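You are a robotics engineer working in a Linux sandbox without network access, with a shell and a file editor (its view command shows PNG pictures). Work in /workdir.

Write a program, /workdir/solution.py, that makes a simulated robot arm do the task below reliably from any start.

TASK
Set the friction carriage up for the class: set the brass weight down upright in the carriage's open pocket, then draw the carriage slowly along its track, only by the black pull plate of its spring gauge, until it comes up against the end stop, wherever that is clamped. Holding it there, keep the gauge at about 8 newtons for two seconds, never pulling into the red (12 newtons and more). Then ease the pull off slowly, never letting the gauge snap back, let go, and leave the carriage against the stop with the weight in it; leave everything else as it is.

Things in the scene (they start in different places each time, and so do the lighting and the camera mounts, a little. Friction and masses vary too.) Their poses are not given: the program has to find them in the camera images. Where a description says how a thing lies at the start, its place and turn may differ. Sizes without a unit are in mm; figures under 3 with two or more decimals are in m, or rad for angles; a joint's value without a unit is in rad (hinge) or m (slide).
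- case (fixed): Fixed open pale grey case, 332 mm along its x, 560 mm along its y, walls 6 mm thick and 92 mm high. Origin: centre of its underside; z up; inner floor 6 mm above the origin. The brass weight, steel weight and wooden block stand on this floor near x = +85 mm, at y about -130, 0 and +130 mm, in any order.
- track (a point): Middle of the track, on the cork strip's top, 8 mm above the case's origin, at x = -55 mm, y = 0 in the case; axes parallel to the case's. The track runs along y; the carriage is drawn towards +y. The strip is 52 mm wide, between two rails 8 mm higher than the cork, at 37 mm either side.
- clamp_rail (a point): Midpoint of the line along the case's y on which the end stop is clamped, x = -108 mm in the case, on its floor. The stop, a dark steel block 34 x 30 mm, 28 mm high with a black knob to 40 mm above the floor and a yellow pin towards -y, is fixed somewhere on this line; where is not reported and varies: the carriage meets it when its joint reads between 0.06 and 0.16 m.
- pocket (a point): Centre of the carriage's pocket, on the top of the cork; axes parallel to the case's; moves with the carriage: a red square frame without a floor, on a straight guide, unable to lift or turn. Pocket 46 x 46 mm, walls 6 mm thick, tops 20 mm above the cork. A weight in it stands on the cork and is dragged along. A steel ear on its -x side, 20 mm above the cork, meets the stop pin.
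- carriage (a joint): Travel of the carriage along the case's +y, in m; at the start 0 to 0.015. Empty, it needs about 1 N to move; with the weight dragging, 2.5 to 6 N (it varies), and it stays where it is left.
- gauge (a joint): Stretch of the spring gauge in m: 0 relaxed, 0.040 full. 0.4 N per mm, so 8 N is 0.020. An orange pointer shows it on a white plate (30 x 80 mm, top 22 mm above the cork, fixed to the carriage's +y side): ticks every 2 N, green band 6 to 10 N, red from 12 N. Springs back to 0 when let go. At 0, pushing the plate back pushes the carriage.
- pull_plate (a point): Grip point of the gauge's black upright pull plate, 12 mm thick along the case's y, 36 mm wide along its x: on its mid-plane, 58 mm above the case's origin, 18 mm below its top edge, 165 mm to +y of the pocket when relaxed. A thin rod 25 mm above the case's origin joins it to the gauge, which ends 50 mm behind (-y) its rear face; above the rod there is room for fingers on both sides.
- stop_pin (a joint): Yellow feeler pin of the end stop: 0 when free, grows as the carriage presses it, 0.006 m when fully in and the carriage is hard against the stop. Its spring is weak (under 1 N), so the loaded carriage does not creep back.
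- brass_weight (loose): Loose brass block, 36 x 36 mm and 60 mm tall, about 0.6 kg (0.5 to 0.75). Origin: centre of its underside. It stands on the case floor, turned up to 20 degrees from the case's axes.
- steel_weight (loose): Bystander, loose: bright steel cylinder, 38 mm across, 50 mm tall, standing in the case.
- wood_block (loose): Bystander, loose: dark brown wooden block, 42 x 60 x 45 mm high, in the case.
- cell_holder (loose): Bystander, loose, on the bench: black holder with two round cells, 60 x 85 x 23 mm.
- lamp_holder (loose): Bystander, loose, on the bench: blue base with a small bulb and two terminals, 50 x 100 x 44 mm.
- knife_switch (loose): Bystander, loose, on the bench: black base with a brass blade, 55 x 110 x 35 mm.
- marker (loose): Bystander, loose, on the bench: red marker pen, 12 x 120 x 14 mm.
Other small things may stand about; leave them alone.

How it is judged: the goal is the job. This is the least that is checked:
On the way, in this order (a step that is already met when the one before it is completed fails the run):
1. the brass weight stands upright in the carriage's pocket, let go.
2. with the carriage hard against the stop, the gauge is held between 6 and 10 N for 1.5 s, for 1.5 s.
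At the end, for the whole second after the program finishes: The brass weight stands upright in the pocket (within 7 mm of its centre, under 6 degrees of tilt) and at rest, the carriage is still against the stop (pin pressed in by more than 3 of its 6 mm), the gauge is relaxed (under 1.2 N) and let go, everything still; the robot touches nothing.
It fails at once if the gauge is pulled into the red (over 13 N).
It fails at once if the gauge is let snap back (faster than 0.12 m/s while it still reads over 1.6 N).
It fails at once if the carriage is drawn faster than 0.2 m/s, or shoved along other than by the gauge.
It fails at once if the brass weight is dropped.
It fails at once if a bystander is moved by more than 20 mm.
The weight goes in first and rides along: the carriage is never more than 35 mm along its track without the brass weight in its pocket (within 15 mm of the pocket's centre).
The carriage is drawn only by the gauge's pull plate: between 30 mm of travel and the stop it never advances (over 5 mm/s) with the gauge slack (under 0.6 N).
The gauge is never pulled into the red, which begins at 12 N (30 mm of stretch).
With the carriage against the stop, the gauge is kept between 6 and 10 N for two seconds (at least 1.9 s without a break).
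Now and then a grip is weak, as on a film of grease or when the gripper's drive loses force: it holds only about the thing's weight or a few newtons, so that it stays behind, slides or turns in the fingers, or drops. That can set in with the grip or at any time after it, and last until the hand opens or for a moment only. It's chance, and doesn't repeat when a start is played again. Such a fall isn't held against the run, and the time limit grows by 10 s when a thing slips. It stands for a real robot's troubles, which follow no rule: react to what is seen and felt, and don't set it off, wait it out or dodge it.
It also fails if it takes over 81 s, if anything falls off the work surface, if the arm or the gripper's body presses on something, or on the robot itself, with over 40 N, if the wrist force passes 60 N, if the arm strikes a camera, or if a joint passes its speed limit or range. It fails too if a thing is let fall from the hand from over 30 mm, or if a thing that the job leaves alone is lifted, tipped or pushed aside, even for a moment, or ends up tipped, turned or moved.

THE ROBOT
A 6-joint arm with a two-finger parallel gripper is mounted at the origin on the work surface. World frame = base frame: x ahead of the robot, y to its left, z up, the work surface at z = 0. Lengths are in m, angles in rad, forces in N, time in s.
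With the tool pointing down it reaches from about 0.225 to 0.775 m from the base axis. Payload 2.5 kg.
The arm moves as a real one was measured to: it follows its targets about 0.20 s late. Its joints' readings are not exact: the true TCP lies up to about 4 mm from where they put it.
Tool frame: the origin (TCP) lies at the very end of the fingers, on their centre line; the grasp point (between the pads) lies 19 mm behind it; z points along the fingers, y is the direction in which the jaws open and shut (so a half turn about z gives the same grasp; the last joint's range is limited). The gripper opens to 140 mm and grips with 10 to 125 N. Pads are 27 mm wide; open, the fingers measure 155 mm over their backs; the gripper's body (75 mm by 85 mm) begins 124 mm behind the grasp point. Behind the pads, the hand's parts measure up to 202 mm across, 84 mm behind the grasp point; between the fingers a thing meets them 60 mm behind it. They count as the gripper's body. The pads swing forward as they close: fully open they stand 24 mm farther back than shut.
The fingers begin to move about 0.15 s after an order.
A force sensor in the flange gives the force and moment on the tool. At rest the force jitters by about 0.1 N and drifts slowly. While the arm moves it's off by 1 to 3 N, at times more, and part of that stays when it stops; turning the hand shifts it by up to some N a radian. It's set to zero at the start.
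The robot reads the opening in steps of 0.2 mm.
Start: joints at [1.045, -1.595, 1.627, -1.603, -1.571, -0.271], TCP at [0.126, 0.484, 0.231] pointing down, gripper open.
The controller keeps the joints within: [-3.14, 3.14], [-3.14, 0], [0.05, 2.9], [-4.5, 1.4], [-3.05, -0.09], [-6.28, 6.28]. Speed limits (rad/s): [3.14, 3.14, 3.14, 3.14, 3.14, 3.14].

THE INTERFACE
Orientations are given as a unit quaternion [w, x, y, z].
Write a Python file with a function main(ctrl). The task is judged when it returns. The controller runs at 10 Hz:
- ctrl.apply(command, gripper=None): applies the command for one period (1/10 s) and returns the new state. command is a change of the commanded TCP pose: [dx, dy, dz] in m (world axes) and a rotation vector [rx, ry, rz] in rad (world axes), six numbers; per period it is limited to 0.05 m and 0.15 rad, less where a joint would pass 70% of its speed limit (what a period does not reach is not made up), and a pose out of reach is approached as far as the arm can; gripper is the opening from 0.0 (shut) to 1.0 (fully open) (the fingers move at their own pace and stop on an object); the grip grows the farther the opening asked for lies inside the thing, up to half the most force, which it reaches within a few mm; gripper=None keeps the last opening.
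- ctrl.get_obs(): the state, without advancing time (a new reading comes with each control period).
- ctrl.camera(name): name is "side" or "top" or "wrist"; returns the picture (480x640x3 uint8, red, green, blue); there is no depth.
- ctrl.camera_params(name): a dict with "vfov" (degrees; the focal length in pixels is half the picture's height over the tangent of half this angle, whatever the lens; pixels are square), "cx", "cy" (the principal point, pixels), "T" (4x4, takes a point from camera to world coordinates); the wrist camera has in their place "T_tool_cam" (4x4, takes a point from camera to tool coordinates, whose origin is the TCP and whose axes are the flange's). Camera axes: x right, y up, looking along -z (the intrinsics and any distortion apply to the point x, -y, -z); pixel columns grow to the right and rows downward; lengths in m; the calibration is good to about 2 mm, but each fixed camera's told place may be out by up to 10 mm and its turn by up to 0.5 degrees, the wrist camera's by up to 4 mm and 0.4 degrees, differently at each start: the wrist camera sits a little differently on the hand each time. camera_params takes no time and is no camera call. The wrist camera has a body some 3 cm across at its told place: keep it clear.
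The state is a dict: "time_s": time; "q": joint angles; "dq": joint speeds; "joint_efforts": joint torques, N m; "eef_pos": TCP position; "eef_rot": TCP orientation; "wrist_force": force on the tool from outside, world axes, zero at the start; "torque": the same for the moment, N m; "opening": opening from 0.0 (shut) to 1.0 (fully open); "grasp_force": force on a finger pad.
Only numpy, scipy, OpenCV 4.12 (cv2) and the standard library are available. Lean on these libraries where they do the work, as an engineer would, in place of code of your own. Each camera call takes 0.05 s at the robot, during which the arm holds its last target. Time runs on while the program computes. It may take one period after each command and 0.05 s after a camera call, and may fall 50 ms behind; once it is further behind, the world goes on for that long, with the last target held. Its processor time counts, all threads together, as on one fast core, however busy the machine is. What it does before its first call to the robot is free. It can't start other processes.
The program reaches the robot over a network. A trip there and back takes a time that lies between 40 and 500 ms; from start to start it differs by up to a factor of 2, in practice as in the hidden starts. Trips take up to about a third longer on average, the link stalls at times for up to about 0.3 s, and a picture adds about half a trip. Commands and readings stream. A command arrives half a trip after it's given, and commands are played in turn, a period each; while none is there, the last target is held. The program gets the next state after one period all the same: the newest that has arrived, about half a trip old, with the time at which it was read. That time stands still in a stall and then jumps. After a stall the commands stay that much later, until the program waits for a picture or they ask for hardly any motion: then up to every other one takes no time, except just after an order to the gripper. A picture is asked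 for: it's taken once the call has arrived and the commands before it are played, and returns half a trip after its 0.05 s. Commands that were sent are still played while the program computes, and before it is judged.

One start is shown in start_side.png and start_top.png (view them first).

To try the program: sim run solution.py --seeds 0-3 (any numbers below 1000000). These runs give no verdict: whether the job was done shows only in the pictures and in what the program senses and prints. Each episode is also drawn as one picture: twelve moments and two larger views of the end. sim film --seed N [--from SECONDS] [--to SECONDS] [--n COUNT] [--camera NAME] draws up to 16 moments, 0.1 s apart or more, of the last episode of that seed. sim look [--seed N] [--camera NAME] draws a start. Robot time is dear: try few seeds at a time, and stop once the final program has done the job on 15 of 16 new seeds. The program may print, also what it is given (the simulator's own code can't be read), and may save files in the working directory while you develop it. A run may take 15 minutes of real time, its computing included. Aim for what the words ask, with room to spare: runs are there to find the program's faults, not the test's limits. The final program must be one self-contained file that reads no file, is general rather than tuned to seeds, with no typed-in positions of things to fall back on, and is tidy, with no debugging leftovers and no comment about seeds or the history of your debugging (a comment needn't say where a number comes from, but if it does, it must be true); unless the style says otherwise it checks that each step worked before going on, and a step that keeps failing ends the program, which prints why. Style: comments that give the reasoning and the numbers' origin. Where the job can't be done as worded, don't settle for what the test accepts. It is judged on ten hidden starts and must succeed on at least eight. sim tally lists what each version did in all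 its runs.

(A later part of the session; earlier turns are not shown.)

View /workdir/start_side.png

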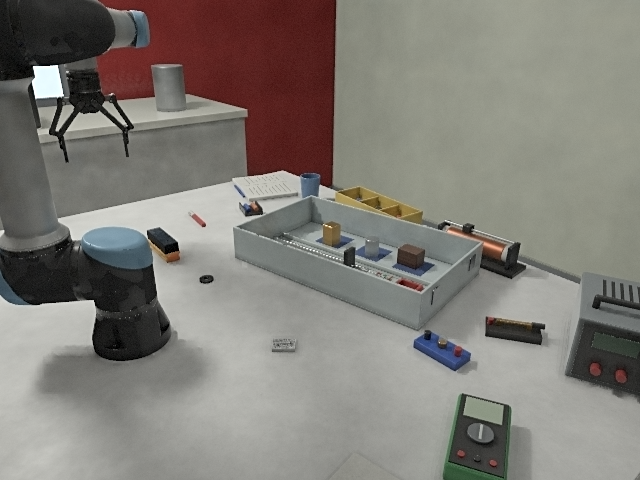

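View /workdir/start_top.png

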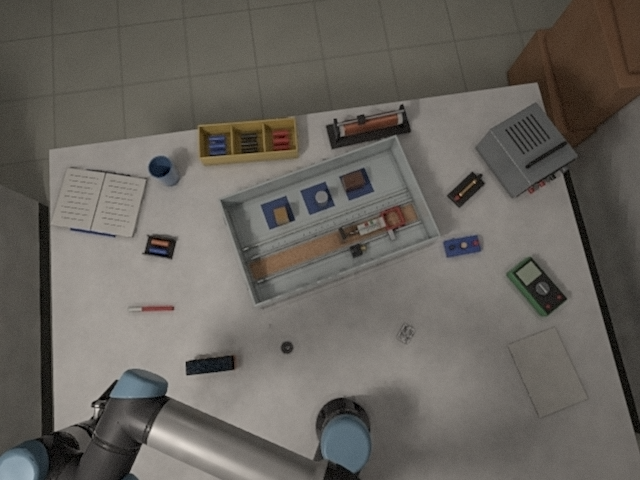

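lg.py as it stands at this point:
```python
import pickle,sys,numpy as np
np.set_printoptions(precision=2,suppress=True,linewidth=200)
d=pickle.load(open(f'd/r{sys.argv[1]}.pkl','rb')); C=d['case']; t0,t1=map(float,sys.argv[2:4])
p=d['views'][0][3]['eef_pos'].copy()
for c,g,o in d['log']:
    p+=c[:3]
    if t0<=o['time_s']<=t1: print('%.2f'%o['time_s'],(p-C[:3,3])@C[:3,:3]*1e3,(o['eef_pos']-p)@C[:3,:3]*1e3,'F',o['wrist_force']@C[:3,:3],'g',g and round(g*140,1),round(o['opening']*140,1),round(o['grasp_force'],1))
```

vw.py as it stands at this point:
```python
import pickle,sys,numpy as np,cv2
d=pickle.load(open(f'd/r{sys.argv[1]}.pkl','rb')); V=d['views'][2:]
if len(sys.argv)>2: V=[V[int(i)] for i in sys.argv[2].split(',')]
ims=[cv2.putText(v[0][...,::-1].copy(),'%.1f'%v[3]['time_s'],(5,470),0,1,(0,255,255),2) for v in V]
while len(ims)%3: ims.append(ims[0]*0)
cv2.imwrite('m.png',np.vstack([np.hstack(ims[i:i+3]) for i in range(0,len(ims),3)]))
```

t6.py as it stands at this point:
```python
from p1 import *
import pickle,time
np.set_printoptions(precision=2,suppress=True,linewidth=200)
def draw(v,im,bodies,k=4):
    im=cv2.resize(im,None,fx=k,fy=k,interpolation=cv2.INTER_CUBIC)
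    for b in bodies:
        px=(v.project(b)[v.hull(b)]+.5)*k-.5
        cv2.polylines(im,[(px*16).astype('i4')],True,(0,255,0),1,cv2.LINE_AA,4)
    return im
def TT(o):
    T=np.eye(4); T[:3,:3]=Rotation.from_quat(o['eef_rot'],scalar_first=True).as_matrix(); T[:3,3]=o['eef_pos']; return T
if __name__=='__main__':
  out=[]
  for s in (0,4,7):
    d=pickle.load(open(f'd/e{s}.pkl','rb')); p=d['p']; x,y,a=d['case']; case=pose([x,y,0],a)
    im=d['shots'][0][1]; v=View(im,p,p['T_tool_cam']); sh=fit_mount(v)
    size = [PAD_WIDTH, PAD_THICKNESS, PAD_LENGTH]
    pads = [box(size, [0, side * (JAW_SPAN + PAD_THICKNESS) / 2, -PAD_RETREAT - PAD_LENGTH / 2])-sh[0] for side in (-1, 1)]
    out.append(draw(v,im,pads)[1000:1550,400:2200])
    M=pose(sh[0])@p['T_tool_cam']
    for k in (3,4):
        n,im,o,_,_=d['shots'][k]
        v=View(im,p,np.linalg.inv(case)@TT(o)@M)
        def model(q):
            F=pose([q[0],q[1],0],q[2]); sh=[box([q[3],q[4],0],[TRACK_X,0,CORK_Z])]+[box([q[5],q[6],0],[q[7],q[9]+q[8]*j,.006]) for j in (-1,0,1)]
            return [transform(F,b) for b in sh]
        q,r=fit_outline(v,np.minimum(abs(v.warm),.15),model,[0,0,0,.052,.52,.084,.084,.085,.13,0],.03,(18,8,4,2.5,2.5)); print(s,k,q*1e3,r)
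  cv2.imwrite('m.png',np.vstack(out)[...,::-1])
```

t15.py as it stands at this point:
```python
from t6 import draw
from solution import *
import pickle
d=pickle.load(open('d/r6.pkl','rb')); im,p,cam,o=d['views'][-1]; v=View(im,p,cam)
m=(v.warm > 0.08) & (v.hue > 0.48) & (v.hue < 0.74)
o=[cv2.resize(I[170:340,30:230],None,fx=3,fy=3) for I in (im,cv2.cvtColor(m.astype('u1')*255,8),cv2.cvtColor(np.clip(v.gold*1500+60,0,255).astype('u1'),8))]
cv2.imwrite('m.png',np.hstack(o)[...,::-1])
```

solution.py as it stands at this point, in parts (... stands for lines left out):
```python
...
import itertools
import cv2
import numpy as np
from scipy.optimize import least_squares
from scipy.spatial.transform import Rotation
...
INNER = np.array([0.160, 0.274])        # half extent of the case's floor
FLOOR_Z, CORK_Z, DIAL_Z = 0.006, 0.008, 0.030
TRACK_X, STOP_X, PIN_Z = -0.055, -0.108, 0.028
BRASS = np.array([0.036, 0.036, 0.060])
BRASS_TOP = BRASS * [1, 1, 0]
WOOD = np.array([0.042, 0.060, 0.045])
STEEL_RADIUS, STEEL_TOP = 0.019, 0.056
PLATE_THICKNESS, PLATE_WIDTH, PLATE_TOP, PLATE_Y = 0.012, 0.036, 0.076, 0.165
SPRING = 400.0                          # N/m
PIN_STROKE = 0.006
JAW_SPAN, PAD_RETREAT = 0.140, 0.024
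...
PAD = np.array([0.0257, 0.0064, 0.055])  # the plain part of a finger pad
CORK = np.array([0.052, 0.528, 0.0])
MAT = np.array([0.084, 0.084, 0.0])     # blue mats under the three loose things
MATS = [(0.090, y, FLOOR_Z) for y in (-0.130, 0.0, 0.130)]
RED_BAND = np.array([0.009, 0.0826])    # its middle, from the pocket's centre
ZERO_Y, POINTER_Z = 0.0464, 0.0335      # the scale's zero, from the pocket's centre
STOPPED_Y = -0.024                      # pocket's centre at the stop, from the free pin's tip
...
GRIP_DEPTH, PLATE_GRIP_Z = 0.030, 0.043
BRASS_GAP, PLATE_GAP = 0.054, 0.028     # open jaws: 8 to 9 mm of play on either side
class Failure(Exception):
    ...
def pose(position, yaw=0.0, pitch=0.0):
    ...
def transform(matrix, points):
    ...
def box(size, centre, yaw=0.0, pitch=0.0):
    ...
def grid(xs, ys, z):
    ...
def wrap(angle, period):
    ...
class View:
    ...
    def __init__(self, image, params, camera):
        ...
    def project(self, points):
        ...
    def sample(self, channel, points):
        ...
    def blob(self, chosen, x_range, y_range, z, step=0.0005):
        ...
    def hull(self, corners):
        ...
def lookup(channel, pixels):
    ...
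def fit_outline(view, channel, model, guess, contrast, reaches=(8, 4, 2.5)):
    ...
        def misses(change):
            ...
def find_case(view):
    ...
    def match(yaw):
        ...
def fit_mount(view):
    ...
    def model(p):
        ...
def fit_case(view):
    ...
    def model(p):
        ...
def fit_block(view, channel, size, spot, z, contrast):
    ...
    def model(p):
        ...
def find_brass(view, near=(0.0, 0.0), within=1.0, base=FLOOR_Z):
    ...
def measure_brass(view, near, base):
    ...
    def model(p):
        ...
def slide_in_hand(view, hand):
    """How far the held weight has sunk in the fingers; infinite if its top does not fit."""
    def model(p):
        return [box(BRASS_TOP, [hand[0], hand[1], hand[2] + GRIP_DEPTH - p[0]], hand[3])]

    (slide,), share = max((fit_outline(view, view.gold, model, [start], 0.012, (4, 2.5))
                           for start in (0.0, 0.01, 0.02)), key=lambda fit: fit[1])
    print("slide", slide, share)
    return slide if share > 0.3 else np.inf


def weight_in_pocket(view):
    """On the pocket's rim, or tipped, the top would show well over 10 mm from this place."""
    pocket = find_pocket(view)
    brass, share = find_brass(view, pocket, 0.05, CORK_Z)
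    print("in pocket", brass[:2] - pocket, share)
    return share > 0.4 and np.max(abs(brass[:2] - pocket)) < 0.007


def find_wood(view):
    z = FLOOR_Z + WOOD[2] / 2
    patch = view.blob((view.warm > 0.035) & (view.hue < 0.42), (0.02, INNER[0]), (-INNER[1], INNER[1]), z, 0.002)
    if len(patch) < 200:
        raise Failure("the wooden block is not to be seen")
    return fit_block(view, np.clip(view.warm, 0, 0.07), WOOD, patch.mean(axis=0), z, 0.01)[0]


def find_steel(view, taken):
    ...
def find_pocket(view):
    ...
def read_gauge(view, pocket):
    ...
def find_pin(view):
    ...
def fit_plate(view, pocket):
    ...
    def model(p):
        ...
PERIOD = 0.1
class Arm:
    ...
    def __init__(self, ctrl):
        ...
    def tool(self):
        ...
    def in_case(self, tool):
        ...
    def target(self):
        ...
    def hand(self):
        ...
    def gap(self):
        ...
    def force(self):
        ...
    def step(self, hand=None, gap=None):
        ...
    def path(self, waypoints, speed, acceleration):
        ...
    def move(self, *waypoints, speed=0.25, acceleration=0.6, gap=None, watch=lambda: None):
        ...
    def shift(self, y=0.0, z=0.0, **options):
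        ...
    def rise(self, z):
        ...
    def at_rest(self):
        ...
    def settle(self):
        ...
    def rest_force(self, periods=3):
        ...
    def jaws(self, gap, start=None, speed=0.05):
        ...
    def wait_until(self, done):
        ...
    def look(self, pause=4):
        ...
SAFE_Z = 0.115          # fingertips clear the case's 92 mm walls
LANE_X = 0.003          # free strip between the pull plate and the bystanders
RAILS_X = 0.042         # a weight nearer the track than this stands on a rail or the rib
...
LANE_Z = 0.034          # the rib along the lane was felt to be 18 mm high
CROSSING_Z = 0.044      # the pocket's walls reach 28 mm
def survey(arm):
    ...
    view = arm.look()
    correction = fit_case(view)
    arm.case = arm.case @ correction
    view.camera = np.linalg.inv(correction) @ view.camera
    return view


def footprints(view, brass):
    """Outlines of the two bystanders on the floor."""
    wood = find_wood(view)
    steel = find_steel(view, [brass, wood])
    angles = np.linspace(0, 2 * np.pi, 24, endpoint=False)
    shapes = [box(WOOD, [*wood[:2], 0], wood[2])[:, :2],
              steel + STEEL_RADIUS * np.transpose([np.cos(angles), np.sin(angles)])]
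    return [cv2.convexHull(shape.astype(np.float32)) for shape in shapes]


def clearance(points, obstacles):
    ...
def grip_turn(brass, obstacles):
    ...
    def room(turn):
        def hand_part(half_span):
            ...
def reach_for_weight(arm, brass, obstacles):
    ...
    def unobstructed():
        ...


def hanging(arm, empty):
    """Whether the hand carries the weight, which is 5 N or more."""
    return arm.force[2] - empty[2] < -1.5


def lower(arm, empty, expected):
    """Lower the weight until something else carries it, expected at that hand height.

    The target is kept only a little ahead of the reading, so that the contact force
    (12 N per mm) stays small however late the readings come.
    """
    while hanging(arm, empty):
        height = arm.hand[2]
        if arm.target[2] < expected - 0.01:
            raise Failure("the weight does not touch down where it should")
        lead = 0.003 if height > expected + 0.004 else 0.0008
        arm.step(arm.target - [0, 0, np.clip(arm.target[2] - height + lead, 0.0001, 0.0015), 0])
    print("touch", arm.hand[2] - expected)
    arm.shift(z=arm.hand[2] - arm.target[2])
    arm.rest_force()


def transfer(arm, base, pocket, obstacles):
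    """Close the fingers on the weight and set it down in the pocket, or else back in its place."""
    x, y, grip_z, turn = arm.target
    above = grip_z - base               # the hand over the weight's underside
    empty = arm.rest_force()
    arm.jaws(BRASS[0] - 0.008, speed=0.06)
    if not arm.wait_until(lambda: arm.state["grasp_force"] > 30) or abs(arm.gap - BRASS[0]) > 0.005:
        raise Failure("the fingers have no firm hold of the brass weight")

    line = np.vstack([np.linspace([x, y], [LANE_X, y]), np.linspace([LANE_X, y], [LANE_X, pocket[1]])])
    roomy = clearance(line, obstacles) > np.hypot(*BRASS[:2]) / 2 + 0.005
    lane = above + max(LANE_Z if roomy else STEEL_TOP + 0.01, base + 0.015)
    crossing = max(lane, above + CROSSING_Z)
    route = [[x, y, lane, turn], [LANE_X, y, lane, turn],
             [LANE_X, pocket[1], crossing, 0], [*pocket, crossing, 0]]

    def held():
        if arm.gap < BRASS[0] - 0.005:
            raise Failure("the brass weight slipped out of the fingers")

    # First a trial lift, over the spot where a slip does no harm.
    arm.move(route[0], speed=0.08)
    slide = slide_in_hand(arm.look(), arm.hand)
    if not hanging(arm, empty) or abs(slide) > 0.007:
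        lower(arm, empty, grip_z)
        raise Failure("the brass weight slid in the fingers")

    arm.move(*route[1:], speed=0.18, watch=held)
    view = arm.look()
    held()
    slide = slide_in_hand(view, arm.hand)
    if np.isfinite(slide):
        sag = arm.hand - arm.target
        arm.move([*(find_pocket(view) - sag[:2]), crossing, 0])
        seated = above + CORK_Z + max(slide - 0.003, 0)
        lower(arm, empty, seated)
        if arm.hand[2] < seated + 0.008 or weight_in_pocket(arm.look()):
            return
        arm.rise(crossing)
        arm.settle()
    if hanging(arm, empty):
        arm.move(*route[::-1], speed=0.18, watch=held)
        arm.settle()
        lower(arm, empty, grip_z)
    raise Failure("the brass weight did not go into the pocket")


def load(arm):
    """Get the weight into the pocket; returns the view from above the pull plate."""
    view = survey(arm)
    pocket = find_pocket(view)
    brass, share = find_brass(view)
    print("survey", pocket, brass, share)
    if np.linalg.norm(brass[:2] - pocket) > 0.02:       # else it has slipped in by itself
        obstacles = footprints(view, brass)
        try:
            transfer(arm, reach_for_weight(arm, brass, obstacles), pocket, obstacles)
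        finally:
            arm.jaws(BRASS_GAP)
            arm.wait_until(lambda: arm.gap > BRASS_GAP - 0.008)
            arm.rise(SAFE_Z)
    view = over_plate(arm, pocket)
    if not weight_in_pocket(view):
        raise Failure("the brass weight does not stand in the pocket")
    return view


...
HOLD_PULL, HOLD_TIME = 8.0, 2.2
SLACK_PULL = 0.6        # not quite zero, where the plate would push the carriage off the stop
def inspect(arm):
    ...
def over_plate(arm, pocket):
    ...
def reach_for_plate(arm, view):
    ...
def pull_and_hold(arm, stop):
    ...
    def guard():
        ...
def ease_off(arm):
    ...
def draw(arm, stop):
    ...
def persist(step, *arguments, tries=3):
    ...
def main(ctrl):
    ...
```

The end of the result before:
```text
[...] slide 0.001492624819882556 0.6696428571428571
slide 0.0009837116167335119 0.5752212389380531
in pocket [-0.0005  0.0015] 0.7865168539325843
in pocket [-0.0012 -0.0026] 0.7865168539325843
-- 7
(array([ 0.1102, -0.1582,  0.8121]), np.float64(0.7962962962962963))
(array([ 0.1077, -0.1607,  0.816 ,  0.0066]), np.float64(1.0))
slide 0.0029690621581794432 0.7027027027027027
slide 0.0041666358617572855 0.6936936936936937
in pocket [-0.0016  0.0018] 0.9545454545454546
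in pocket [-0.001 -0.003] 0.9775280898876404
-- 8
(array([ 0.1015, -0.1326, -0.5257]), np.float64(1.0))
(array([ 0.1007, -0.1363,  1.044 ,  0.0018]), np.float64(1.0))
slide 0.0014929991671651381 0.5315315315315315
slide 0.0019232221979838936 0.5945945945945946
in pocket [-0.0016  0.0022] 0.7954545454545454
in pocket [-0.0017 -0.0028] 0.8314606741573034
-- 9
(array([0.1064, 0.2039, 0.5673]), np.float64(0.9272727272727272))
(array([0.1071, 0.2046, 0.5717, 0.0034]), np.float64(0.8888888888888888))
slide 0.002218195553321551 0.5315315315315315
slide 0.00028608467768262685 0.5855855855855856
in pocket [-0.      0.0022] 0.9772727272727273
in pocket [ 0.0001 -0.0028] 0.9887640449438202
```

```bash
cd /workdir; python3 - <<'E'
s=open('p1.py').read()
s=s.replace('''"""How far the held weight has sunk in the fingers; infinite if its top does not fit."""''','''"""How far the held weight is seen to have sunk in the fingers, good to about 5 mm."""''')
s=s.replace("return slide if share > 0.3 else np.inf","return slide if share > 0.3 else 0.0")
a=s.index("def weight_in_pocket"); b=s.index("def find_wood")
s=s[:a]+'''def weight_in_pocket(view):
    """Whether the weight's top is over the pocket, and not 20 mm too high as on its rim."""
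    pocket = find_pocket(view)
    brass, share = find_brass(view, pocket, 0.06, CORK_Z)
    (*_, base), _ = measure_brass(view, pocket, CORK_Z)
    print("in pocket", brass[:2] - pocket, share, base)
    return share > 0.4 and np.max(abs(brass[:2] - pocket)) < 0.008 and base < CORK_Z + 0.013


'''+s[b:]
open('p1.py','w').write(s)
s=open('p2.py').read()
a=s.index("    # First a trial lift"); b=s.index("def load(")
s=s[:a]+'''    # First a trial lift, over the spot where a slip does no harm.
    arm.move(route[0], speed=0.08)
    slide = slide_in_hand(arm.look(), arm.hand)
    if not hanging(arm, empty) or slide > 0.010:
        lower(arm, empty, grip_z)
        raise Failure("the brass weight slid in the fingers")

    arm.move(*route[1:], speed=0.18, watch=held)
    try:
        view = arm.look()
        held()
        sag = arm.hand - arm.target
        arm.move([*(find_pocket(view) - sag[:2]), crossing, 0])
        lower(arm, empty, above + CORK_Z)
        # An early touch means that it has slid down in the fingers, or is on the rim.
        if arm.hand[2] > above + CORK_Z + 0.008 and not weight_in_pocket(arm.look()):
            raise Failure("the brass weight does not go into the pocket")
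    except Failure:
        arm.rise(crossing)
        arm.settle()
        if hanging(arm, empty):
            arm.move(*route[::-1], speed=0.18, watch=held)
            arm.settle()
            lower(arm, empty, grip_z)
        raise


'''+s[b:]
s=s.replace('''    brass, share = find_brass(view)
    print("survey", pocket, brass, share)
    if np.linalg.norm(brass[:2] - pocket) > 0.02:       # else it has slipped in by itself
''','''    brass, share = find_brass(view)
    print("survey", pocket, brass, share)
    # After a slip over the pocket, it may be in there already.
    if np.linalg.norm(brass[:2] - pocket) > 0.02 or not weight_in_pocket(view):
''')
open('p2.py','w').write(s)
E
cat p1.py p2.py > solution.py
cat > fault.sh <<'E'
#!/bin/bash
# usage: fault.sh seed object(0 brass,1 plate) delay_steps duration gap_mm
cd /workdir; cat solution.py wrap.py > dev.py; cat >> dev.py <<F

_ap=_C.apply
def _apply(s,cmd,g=None,S=dict(n=None,want=1.,done=False)):
    if g is not None: S['want']=g
    o=s.c.get_obs()
    if S['n'] is None and o['grasp_force']>25 and (o['opening']*140<20)==bool($2): S['n']=0
    if S['n'] is not None and not S['done']:
        S['n']+=1
        if S['n']>$3:
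            if S['n']==$3+1: print('FAULT',o['time_s'])
            if S['n']>$3+$4 or S['want']*140>$5: S['done']=True; g=S['want']
            else: g=$5/140
    return _ap(s,cmd,g)
_C.apply=_apply
F
sim run dev.py --seeds $1 > last.txt
awk '/^seed [0-9]+:/{s=$2; sub(":","",s)} /KEY/{system("mv d/k"$2".pkl d/r"s".pkl")}' last.txt
grep -v -e KEY -e "  gauge " last.txt
E
chmod +x fault.sh; ./fault.sh 10 0 3 100 35.8;  ./fault.sh 0 0 26 100 35.8
```

```text
seed 10: ran (40.8 s, 0.17 s of it while the program computed)
  peaks (forces smoothed over 0.04 s; joint_speed as a share of its limit): {'wrist_N': 8.29, 'joint_speed': 0.43}
  printed:
    survey [-0.0554 -0.1915] [ 0.0894 -0.1234 -0.0679] 0.9629629629629629
    room 0.05469208029666048 0.026819996748708066 -0.06785279619693718
    base 0.0020147227358828
    hover [ 0.0879 -0.1246 -0.0701] 1.0
    FAULT 8.75
    slide 0.0009884475947116778 0.8272727272727273
    touch -0.0005903539082315681
    in pocket [-0.0003  0.0007] 1.0 0.0042064636111996305
    plate 0.16489761571452496 0.921875
    Held 7.8 N against the stop.
    end -0.0002652576924457445 0.003957555959250408
    in pocket [-0.0007 -0.0035] 1.0 0.0038741454178750226
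    Done: the loaded carriage rests against the stop with the gauge relaxed.
seed 10 drawn, picture: /workdir/pics/film_32_10.png
1 run
seed 0: ran (46.1 s, 0.38 s of it while the program computed)
  peaks (forces smoothed over 0.04 s; joint_speed as a share of its limit): {'wrist_N': 9.14, 'joint_speed': 0.44}
  printed:
    survey [-0.0554 -0.182 ] [0.084  0.0558 0.1177] 1.0
    room 0.014895882799015533 0.03178126424915538 -1.4531236562429375
    base 0.002570922242247957
    hover [0.0827 0.056  0.1089] 0.9878048780487805
    slide 0.0012525095817945506 0.6036036036036037
    FAULT 12.325
    touch -0.000410887594123735
    in pocket [-0.0008  0.0006] 0.9879518072289156 0.00563985928324472
    plate 0.16544819645842085 0.8615384615384616
    Held 7.7 N against the stop.
    end -0.0005390044209179559 0.01203390043401864
    in pocket [-0.0007 -0.0034] 1.0 0.006959122441779832
    Done: the loaded carriage rests against the stop with the gauge relaxed.
seed 0 drawn, picture: /workdir/pics/film_33_0.png
1 run
```

```bash
cd /workdir; python3 lg.py 10 8.5 10 | cut -c1-150;  ./fault.sh 10 0 3 100 36.8;  ./fault.sh 0 0 24 100 36.8; python3 lg.py 0 11.8 14.5; sim film --seed 0 --from 11.5 --to 16 --n 12
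```

```text
8.55 [  87.95 -124.62   39.53] [ 0.24  0.06 -3.16] F [ 2.57 -2.07  3.47] g None 34.0 62.5
8.65 [  87.95 -124.62   46.53] [ -0.01   0.11 -10.06] F [ 2.5  -3.02 -4.39] g None 34.0 61.7
8.75 [  87.95 -124.62   53.53] [ -0.57   0.21 -15.45] F [ 2.13 -2.93 -6.75] g None 34.0 61.6
8.85 [  87.95 -124.62   60.53] [ -0.52   0.2  -17.67] F [ 1.94 -2.68 -6.68] g 35.8 34.0 61.6
8.95 [  87.95 -124.62   64.03] [ -0.44   0.16 -14.97] F [ 2.13 -2.88 -6.49] g 35.8 34.0 61.6
9.05 [  87.95 -124.62   64.03] [-0.35  0.15 -8.66] F [ 2.45 -2.74 -5.79] g 35.8 35.8 4.6
9.15 [  87.95 -124.62   64.03] [-0.25  0.1  -4.04] F [ 2.43 -2.59 -5.39] g 35.8 35.8 4.4
9.25 [  87.95 -124.62   64.03] [-0.32  0.15 -1.93] F [ 2.51 -2.99 -5.75] g 35.8 35.8 4.4
9.35 [  87.95 -124.62   64.03] [-0.36  0.15 -1.12] F [ 2.42 -2.91 -6.5 ] g 35.8 35.8 4.4
9.62 [  82.03 -124.62   64.03] [ 5.52  0.17 -0.69] F [ 2.51 -2.88 -6.71] g 35.8 35.8 4.4
9.72 [  70.18 -124.62   64.03] [16.65  0.11 -0.66] F [ 3.18 -2.73 -6.  ] g 35.8 35.8 4.4
9.82 [  52.42 -124.62   64.03] [30.36  0.12 -0.7 ] F [ 2.83 -2.92 -5.87] g 35.8 35.8 4.4
9.92 [  34.66 -124.62   64.03] [39.29  0.06 -0.64] F [ 3.78 -2.94 -5.85] g 35.8 35.8 4.4
seed 10: ran (49.29 s, 0.28 s of it while the program computed)
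  peaks (forces smoothed over 0.04 s; joint_speed as a share of its limit): {'wrist_N': 8.17, 'joint_speed': 0.43}
  printed:
    survey [-0.0553 -0.1916] [ 0.0894 -0.1236 -0.0735] 0.9814814814814815
    room 0.05449387168664792 0.026766673395817883 -0.07351533965800228
    base 0.0013726271527064007
    hover [ 0.0879 -0.1246 -0.0652] 0.9876543209876543
    FAULT 8.8667
    slide 0.029267675288008183 0.6868686868686869
    touch 0.027973836882648415
    load: the brass weight slid in the fingers.
    survey [-0.0553 -0.1916] [ 0.0885 -0.1243 -0.0451] 0.9821428571428571
    room 0.05637231833105623 0.027932436785937 -0.0451189255684179
    base 0.0030921811283563675
    hover [ 0.0873 -0.1257 -0.0503] 1.0
    slide 0.004146074936784689 0.7870370370370371
    touch -0.00021996156060644784
    in pocket [-0.0007  0.0006] 0.9878048780487805 0.0041700009035142704
    plate 0.16506585370608745 0.8125
    Held 7.8 N against the stop.
    end -0.00024947262953411986 -0.009796618362289934
    in pocket [-0.0008 -0.0034] 1.0 0.005299204204721433
    Done: the loaded carriage rests against the stop with the gauge relaxed.
seed 10 drawn, picture: /workdir/pics/film_34_10.png
1 run
seed 0: ran (35.17 s, 0.49 s of it while the program computed)
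  peaks (forces smoothed over 0.04 s; joint_speed as a share of its limit): {'wrist_N': 7.72, 'joint_speed': 0.44}
  printed:
    survey [-0.0554 -0.182 ] [0.084  0.0559 0.1174] 1.0
    room 0.014992182738556124 0.031805080581647424 -1.453423515620446
    base 0.002505394763458794
    hover [0.0827 0.0559 1.6674] 0.9878048780487805
    slide 0.001422350050661067 0.6396396396396397
    FAULT 12.0333
    touch 0.036012586643731845
    in pocket [0.0301 0.0049] 0.4673913043478261 0.02996667807312754
    load: the brass weight does not go into the pocket.
    survey [-0.0556 -0.1869] [-0.0001 -0.1942 -0.2951] 0.38333333333333336
    room 0.054318933963532684 0.03538666908507275 1.2757076529844709
    base -0.04706628177976259
    load: the brass weight has fallen over.
    survey [-0.0557 -0.1873] [ 0.     -0.194  -0.3046] 0.38333333333333336
    room 0.05430913777684674 0.03564582075126414 1.2661660145816143
    base -0.045754750710902715
    load: the brass weight has fallen over.
    survey [-0.0554 -0.1872] [-0.0001 -0.1941 -0.3154] 0.4166666666666667
    room 0.0548250542445672 0.03554621769199583 1.2554004300758468
    base -0.04427043591056328
    load: the brass weight has fallen over.
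    Stopped: load failed 4 times.
seed 0 drawn, picture: /workdir/pics/film_35_0.png
1 run
11.83 [  3.18 -15.24  66.88] [-0.38 27.13 -1.81] F [-3.99 -0.97 -7.37] g None 34.0 61.4
11.93 [  3.19 -24.72  67.28] [-0.42 27.16 -1.82] F [-3.22 -1.04 -7.02] g None 34.0 61.4
12.03 [  3.21 -34.2   67.68] [-0.45 27.15 -1.81] F [-4.61 -1.48 -7.6 ] g None 34.0 61.4
12.13 [  3.23 -43.68  68.07] [-0.45 27.22 -1.8 ] F [-5.03 -1.45 -7.61] g 36.8 34.0 61.4
12.23 [  3.24 -53.16  68.47] [-0.45 27.2  -1.8 ] F [-5.58 -1.45 -6.75] g 36.8 34.0 61.4
12.33 [  3.26 -62.64  68.87] [-0.3  27.23 -1.68] F [-5.91 -1.76  0.81] g 36.8 36.6 0.0
12.43 [  3.28 -72.11  69.27] [-0.11 27.13 -1.31] F [-7.06 -2.46 -0.04] g 36.8 36.8 0.6
12.53 [  3.3  -81.59  69.67] [ 0.01 27.28 -1.22] F [-7.74  0.39  0.27] g 36.8 36.8 1.1
12.63 [  3.31 -91.07  70.07] [-0.01 27.35 -1.22] F [-7.91 -1.71  0.39] g 36.8 36.8 0.6
12.73 [   3.33 -100.55   70.46] [-0.07 27.37 -1.27] F [-8.43 -2.51 -0.37] g 36.8 36.8 0.9
12.83 [   3.35 -110.03   70.86] [-0.11 27.39 -1.31] F [-8.79 -2.92 -0.69] g 36.8 36.8 1.0
12.93 [   3.37 -119.51   71.26] [-0.12 27.3  -1.31] F [-8.76 -3.31 -1.38] g 36.8 36.8 1.2
13.03 [   3.38 -128.99   71.66] [-0.15 27.39 -1.36] F [-8.91 -3.89 -1.19] g 36.8 36.8 1.3
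13.13 [   3.4  -138.47   72.06] [-0.2  27.38 -1.41] F [-9.47 -4.48 -1.3 ] g 36.8 36.8 1.4
13.23 [   3.42 -147.95   72.46] [-0.18 27.35 -1.4 ] F [-9.34 -4.82 -2.37] g 36.8 36.8 1.6
13.33 [   3.44 -157.43   72.85] [-0.06 27.32 -1.37] F [-8.27 -5.54 -1.27] g 36.8 36.8 1.0
13.43 [   3.45 -166.91   73.25] [ 0.22 27.32 -1.14] F [-8.17 -5.55  0.19] g 36.8 36.8 0.9
13.53 [   3.47 -176.39   73.65] [ 0.19 27.3  -1.14] F [-8.01 -5.62 -1.28] g 36.8 36.8 0.9
13.63 [  -2.51 -182.62   73.91] [ 6.61 24.15 -0.63] F [-6.78 -6.1   3.41] g 36.8 36.8 1.8
13.73 [ -20.   -182.66   73.91] [23.59 14.69 -0.35] F [-7.62 -8.24  0.78] g 36.8 36.8 0.4
13.83 [ -37.48 -182.69   73.91] [37.34  6.88 -0.3 ] F [ -8.32 -10.19   0.02] g 36.8 36.8 0.0
13.93 [ -49.13 -182.71   73.91] [39.09  2.59 -0.13] F [ -8.51 -10.06   0.14] g 36.8 36.8 0.0
14.03 [ -54.96 -182.72   73.91] [30.89  0.83  0.08] F [-9.29 -9.38  0.37] g 36.8 36.8 0.0
14.13 [ -54.96 -182.72   73.91] [17.6   0.19  0.19] F [-9.31 -9.51 -0.04] g 36.8 36.8 0.0
14.23 [ -54.96 -182.72   73.91] [8.03 0.05 0.17] F [-9.71 -9.68  0.14] g 36.8 36.8 0.0
14.33 [ -54.96 -182.72   73.91] [ 3.2  -0.01  0.16] F [-8.98 -9.64  0.09] g 36.8 36.8 0.0
14.43 [ -54.96 -182.72   73.91] [ 1.24 -0.04  0.1 ] F [-8.64 -9.95 -0.43] g 36.8 36.8 0.0
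picture: /workdir/pics/part_0_0.png
```

```bash
cd /workdir; python3 vw.py 0 2,3,4,5,6,7
```

View /workdir/m.png

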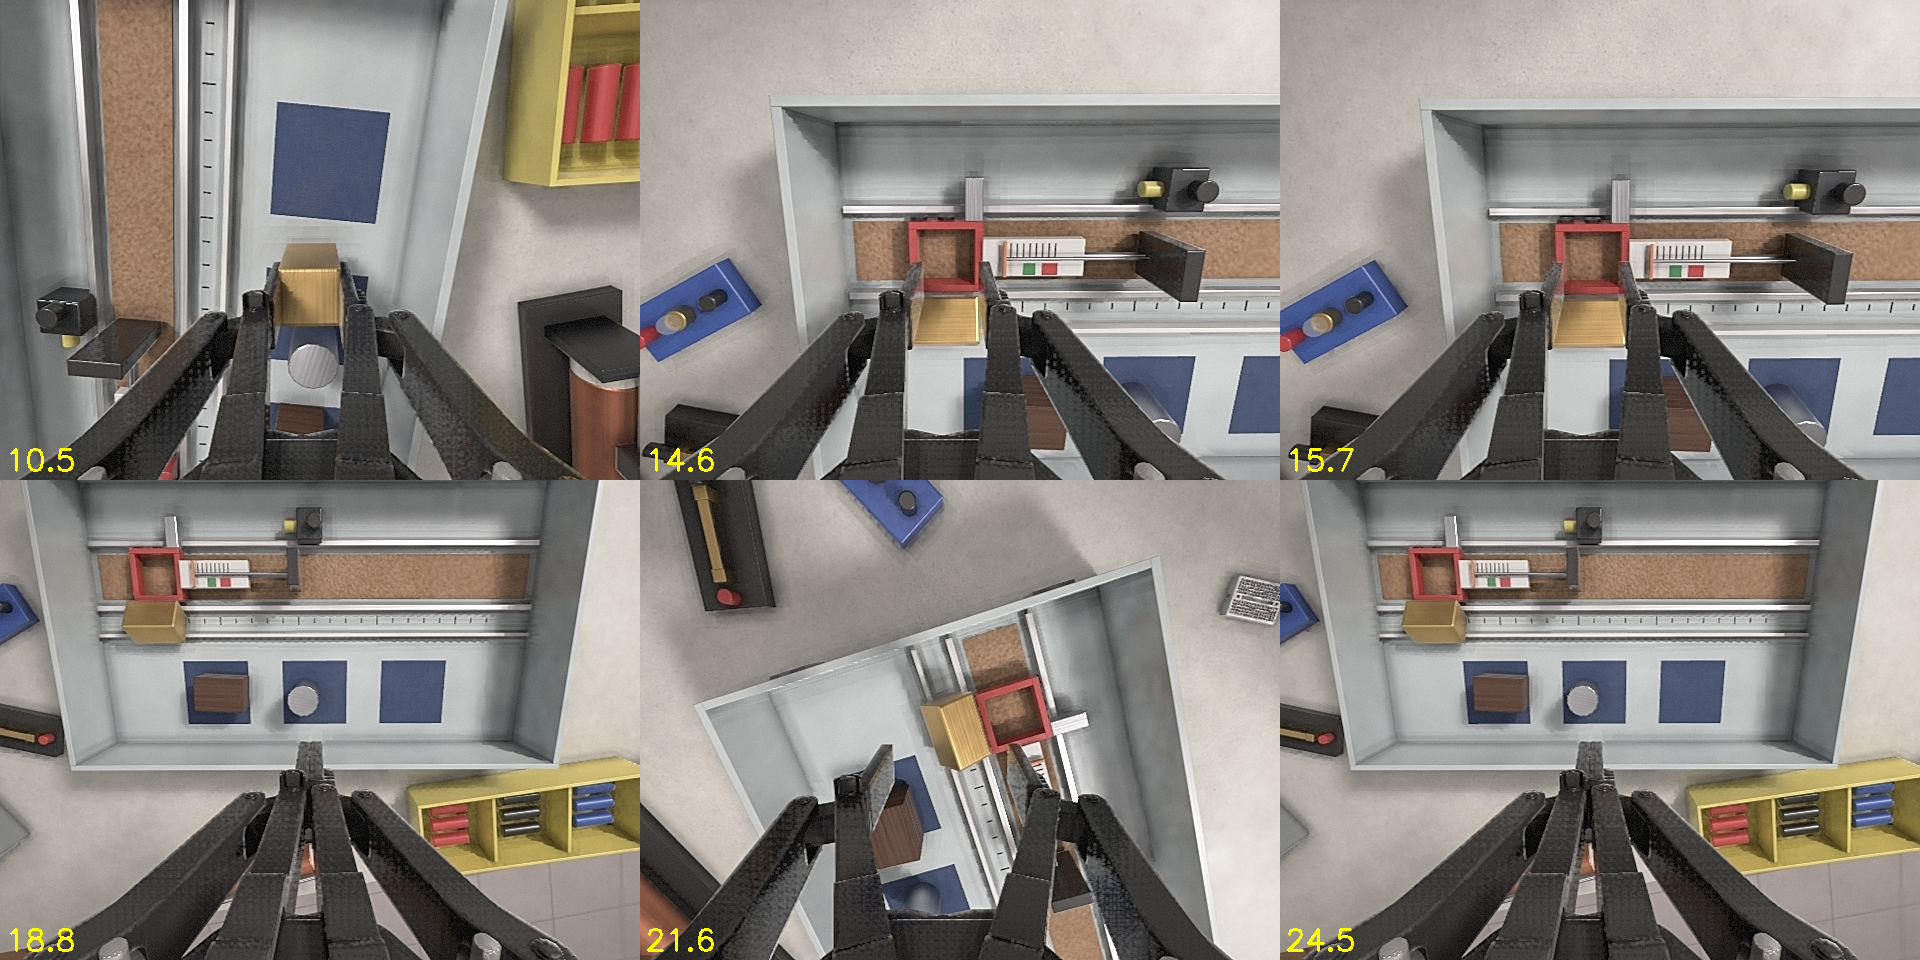

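```bash
cd /workdir; python3 - <<'E'
s=open('p2.py').read()
a=s.index("    route = [[x, y, lane, turn]"); b=s.index("def load(")
s=s[:a]+'''    # The rail and the rib are 33 mm apart: only set cornerwise would the weight land upright on both.
    cornerwise = np.copysign(np.pi / 4, turn)
    route = [[x, y, lane, turn], [x, y, lane, cornerwise], [LANE_X, y, lane, cornerwise],
             [LANE_X, pocket[1], crossing, cornerwise], [*pocket, crossing, cornerwise],
             [*pocket, crossing, 0]]

    # First a trial lift, over the spot where a slip does no harm.
    arm.move(route[0], speed=0.08)
    slide = slide_in_hand(arm.look(), arm.hand)
    if not hanging(arm, empty) or slide > 0.010:
        lower(arm, empty, grip_z)
        raise Failure("the brass weight slid in the fingers")

    carry(arm, empty, route[1:])
    try:
        seen = find_pocket(arm.look())
        sag = arm.hand - arm.target
        arm.move([*(seen - sag[:2]), crossing, 0])
        lower(arm, empty, above + CORK_Z)
        # An early touch means that it has slid down in the fingers, or is on the rim.
        if arm.hand[2] > above + CORK_Z + 0.008 and not weight_in_pocket(arm.look()):
            raise Failure("the brass weight does not go into the pocket")
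    except Failure:
        arm.rise(crossing)
        arm.settle()
        if hanging(arm, empty):
            carry(arm, empty, route[::-1])
            arm.settle()
            lower(arm, empty, grip_z)
        raise


'''+s[b:]
s=s.replace('''def lower(arm''','''def carry(arm, empty, route):
    """Follow the route, and stop as soon as the weight is no longer felt."""
    def still_held():
        if not hanging(arm, empty):
            arm.settle()                # readings in motion are rough, so make sure at rest
            if not hanging(arm, empty):
                raise Failure("the brass weight slipped on the way")

    arm.move(*route, speed=0.18, watch=still_held)


def lower(arm''')
s=s.replace('''def footprints(view, brass):
    """Outlines of the two bystanders on the floor."""''','''def footprints(view, brass, pocket):
    """Outlines of the tall things in the case: the two bystanders and the pull plate."""''')
s=s.replace('''wood[2])[:, :2],
''','''wood[2])[:, :2],
              box([PLATE_WIDTH, PLATE_THICKNESS, 0], [pocket[0], pocket[1] + PLATE_Y, 0])[:, :2],
''').replace("footprints(view, brass)\n","footprints(view, brass, pocket)\n")
open('p2.py','w').write(s)
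E
cat p1.py p2.py > solution.py; ./fault.sh 11 0 30 100 36.8; ./fault.sh 12 0 55 2 36.6;  ./fault.sh 13 1 30 100 16.5
```

```text
seed 11: stopped at 31.14 s: the force at the wrist passed 60 N (31.14 s, 0.5 s of it while the program computed)
  peaks (forces smoothed over 0.04 s; joint_speed as a share of its limit): {'wrist_N': 61.12, 'joint_speed': 0.45}
  printed:
    survey [-0.055  -0.1825] [0.0712 0.137  0.6371] 0.8703703703703703
    room 0.056485451921350224 0.04910142496894383 0.6371369830803317
    base -0.003987317715382115
    hover [0.073  0.1373 0.6593] 0.8024691358024691
    slide 0.0031162201322276176 0.6330275229357798
    FAULT 11.6417
    load: the brass weight slipped on the way.
    survey [-0.0552 -0.1823] [ 0.006  -0.1552 -0.0195] 0.43333333333333335
    room 0.03613686617592822 0.05777441483071025 1.5513349023586342
    base 0.025214139383050473
    hover [-0.0006 -0.1827  1.5595] 0.4444444444444444
    load: the top of the brass weight is not to be made out.
    survey [-0.0557 -0.1821] [ 0.0059 -0.1571 -0.0591] 0.36666666666666664
    room 0.03549880431928773 0.05596007815193524 1.5116673344051752
    base 0.022664707063655178
    hover [-0.0008 -0.1822  1.5782] 0.43820224719101125
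    load: the top of the brass weight is not to be made out.
    survey [-0.0557 -0.182 ] [ 0.006  -0.1556 -0.0398] 0.43333333333333335
    room 0.035576685017157605 0.05611291250430145 1.5309894436660927
    base 0.02519023345686102
    hover [-0.0007 -0.1824  1.586 ] 0.4666666666666667
seed 11 drawn, picture: /workdir/pics/film_36_11.png
1 run
seed 12: ran (30.98 s, 0.43 s of it while the program computed)
  peaks (forces smoothed over 0.04 s; joint_speed as a share of its limit): {'wrist_N': 13.95, 'joint_speed': 0.43}
  printed:
    survey [-0.0552 -0.1814] [ 0.0966 -0.1853  0.5191] 0.4909090909090909
    room 0.03380719390560158 0.02133199620065819 0.5191099719890393
    base 0.0034266253196747524
    hover [ 0.1089 -0.2095  0.5759] 0.9878048780487805
    slide 0.0011878783648887115 0.5752212389380531
    FAULT 14.6417
    touch 0.021488949116006413
    in pocket [-0.001  -0.0003] 0.7669902912621359 0.008149442464756124
    in pocket [-0.0011  0.0109] 0.5294117647058824 0.007435454203482348
    load: the brass weight does not stand in the pocket.
    survey [-0.0554 -0.1813] [-0.0544 -0.1814  1.5516] 0.5384615384615384
    in pocket [0.0014 0.0009] 0.5230769230769231 -0.015125709681547856
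    in pocket [-0.0012  0.0109] 0.5411764705882353 0.0040671478094812565
    load: the brass weight does not stand in the pocket.
    survey [-0.055  -0.1812] [-0.0546 -0.1816 -0.0094] 0.7846153846153846
    in pocket [0.0008 0.0007] 0.7076923076923077 -0.008964072656583085
    in pocket [-0.0009  0.0112] 0.5833333333333334 0.007977702444650386
    load: the brass weight does not stand in the pocket.
    survey [-0.0549 -0.1811] [-0.0546 -0.1819 -0.0134] 0.7846153846153846
    in pocket [0.0008 0.0005] 0.6923076923076923 -0.010252961908564505
    in pocket [-0.0009  0.0113] 0.5833333333333334 0.008614805296120279
    load: the brass weight does not stand in the pocket.
    Stopped: load failed 4 times.
seed 12 drawn, picture: /workdir/pics/film_37_12.png
1 run
seed 13: ran (53.52 s, 0.22 s of it while the program computed)
  peaks (forces smoothed over 0.04 s; joint_speed as a share of its limit): {'wrist_N': 8.07, 'joint_speed': 0.41}
  printed:
    survey [-0.0553 -0.1909] [ 0.0853 -0.0102  0.9909] 1.0
    room 0.036944613862545043 0.03382882211295081 -0.579935362292779
    base 0.0021949278649873306
    hover [ 0.0855 -0.0113  0.9793] 0.9878048780487805
    slide 0.0008281033216475898 0.6036036036036037
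    touch -0.0003382250660349112
    in pocket [0.     0.0026] 0.9879518072289156 0.005628181519908442
    plate 0.16454653778711295 0.7692307692307693
    FAULT 28.0667
    draw: the grip on the pull plate gives way.
    plate 0.16460790693418764 0.7846153846153846
    Held 7.8 N against the stop.
    end 0.00013121035752258065 0.0942709924965521
    in pocket [ 0.0001 -0.0028] 1.0 0.0034837490792079123
    Done: the loaded carriage rests against the stop with the gauge relaxed.
seed 13 drawn, picture: /workdir/pics/film_38_13.png
1 run
```

```bash
cd /workdir; python3 vw.py 11 2,3,4; cp m.png z.png; python3 vw.py 12 0,1,3,4,5,6;  python3 lg.py 11 11 14.5; cat > t15.py <<'E'
from t6 import draw
from solution import *
import pickle
rows=[]
for s,k,u,w in ((12,2,30,170),(12,7,30,170),(12,8,60,30),(11,6,210,170)):
  d=pickle.load(open(f'd/r{s}.pkl','rb')); im,p,cam,o=d['views'][k]; v=View(im,p,cam)
  rows.append(np.vstack([cv2.resize(I[w:w+150,u:u+180],None,fx=3,fy=3,interpolation=2) for I in (im,cv2.cvtColor(np.clip(v.gold*1200+60,0,255).astype('u1'),8),cv2.cvtColor(np.clip(v.gold/v.light*900+60,0,255).astype('u1'),8))]))
cv2.imwrite('y.png',np.hstack(rows)[...,::-1])
E
python3 t15.py
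```

View /workdir/z.png

View /workdir/y.png

```text
Traceback (most recent call last):
  File "/workdir/vw.py", line 2, in <module>
    d=pickle.load(open(f'd/r{sys.argv[1]}.pkl','rb')); V=d['views'][2:]
                  ~~~~^^^^^^^^^^^^^^^^^^^^^^^^^^^^^^
FileNotFoundError: [Errno 2] No such file or directory: 'd/r11.pkl'
Traceback (most recent call last):
  File "/workdir/lg.py", line 3, in <module>
    d=pickle.load(open(f'd/r{sys.argv[1]}.pkl','rb')); C=d['case']; t0,t1=map(float,sys.argv[2:4])
                  ~~~~^^^^^^^^^^^^^^^^^^^^^^^^^^^^^^
FileNotFoundError: [Errno 2] No such file or directory: 'd/r11.pkl'
Traceback (most recent call last):
  File "/workdir/t15.py", line 6, in <module>
    d=pickle.load(open(f'd/r{s}.pkl','rb')); im,p,cam,o=d['views'][k]; v=View(im,p,cam)
                  ~~~~^^^^^^^^^^^^^^^^^^^^
FileNotFoundError: [Errno 2] No such file or directory: 'd/r11.pkl'
```

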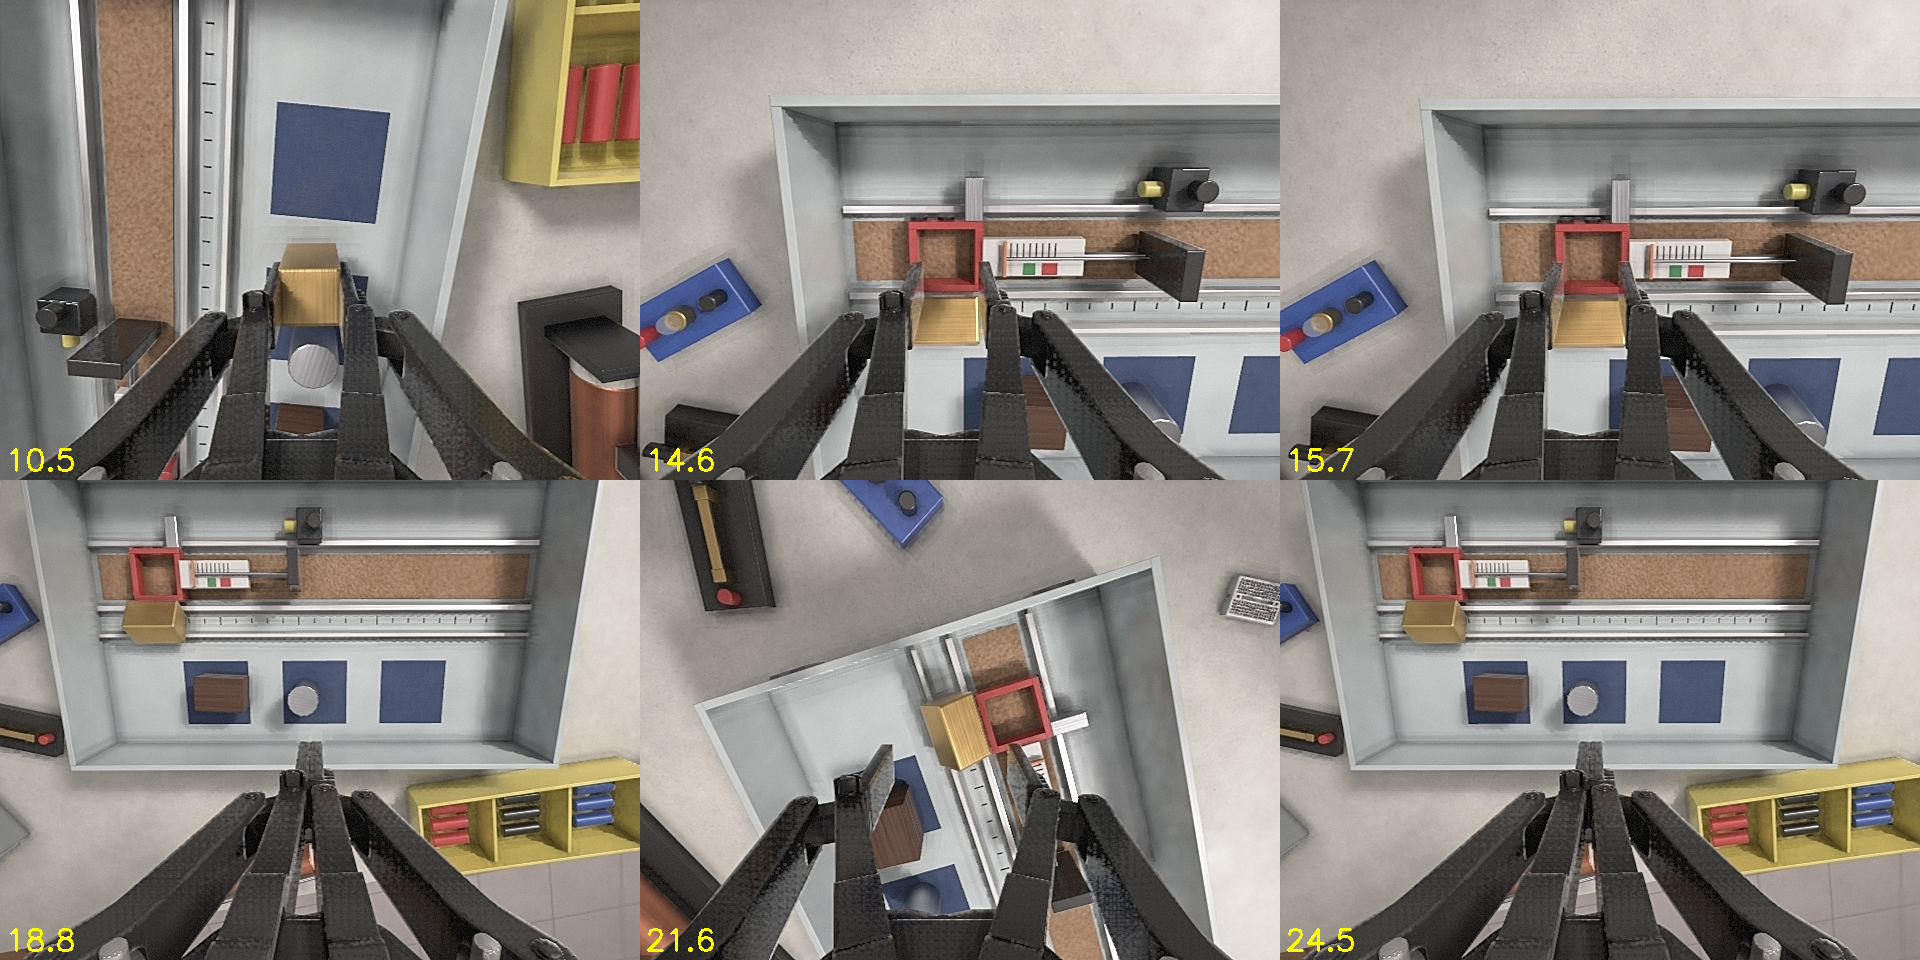

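```text
The path /workdir/y.png does not exist. Please provide a valid path.
```

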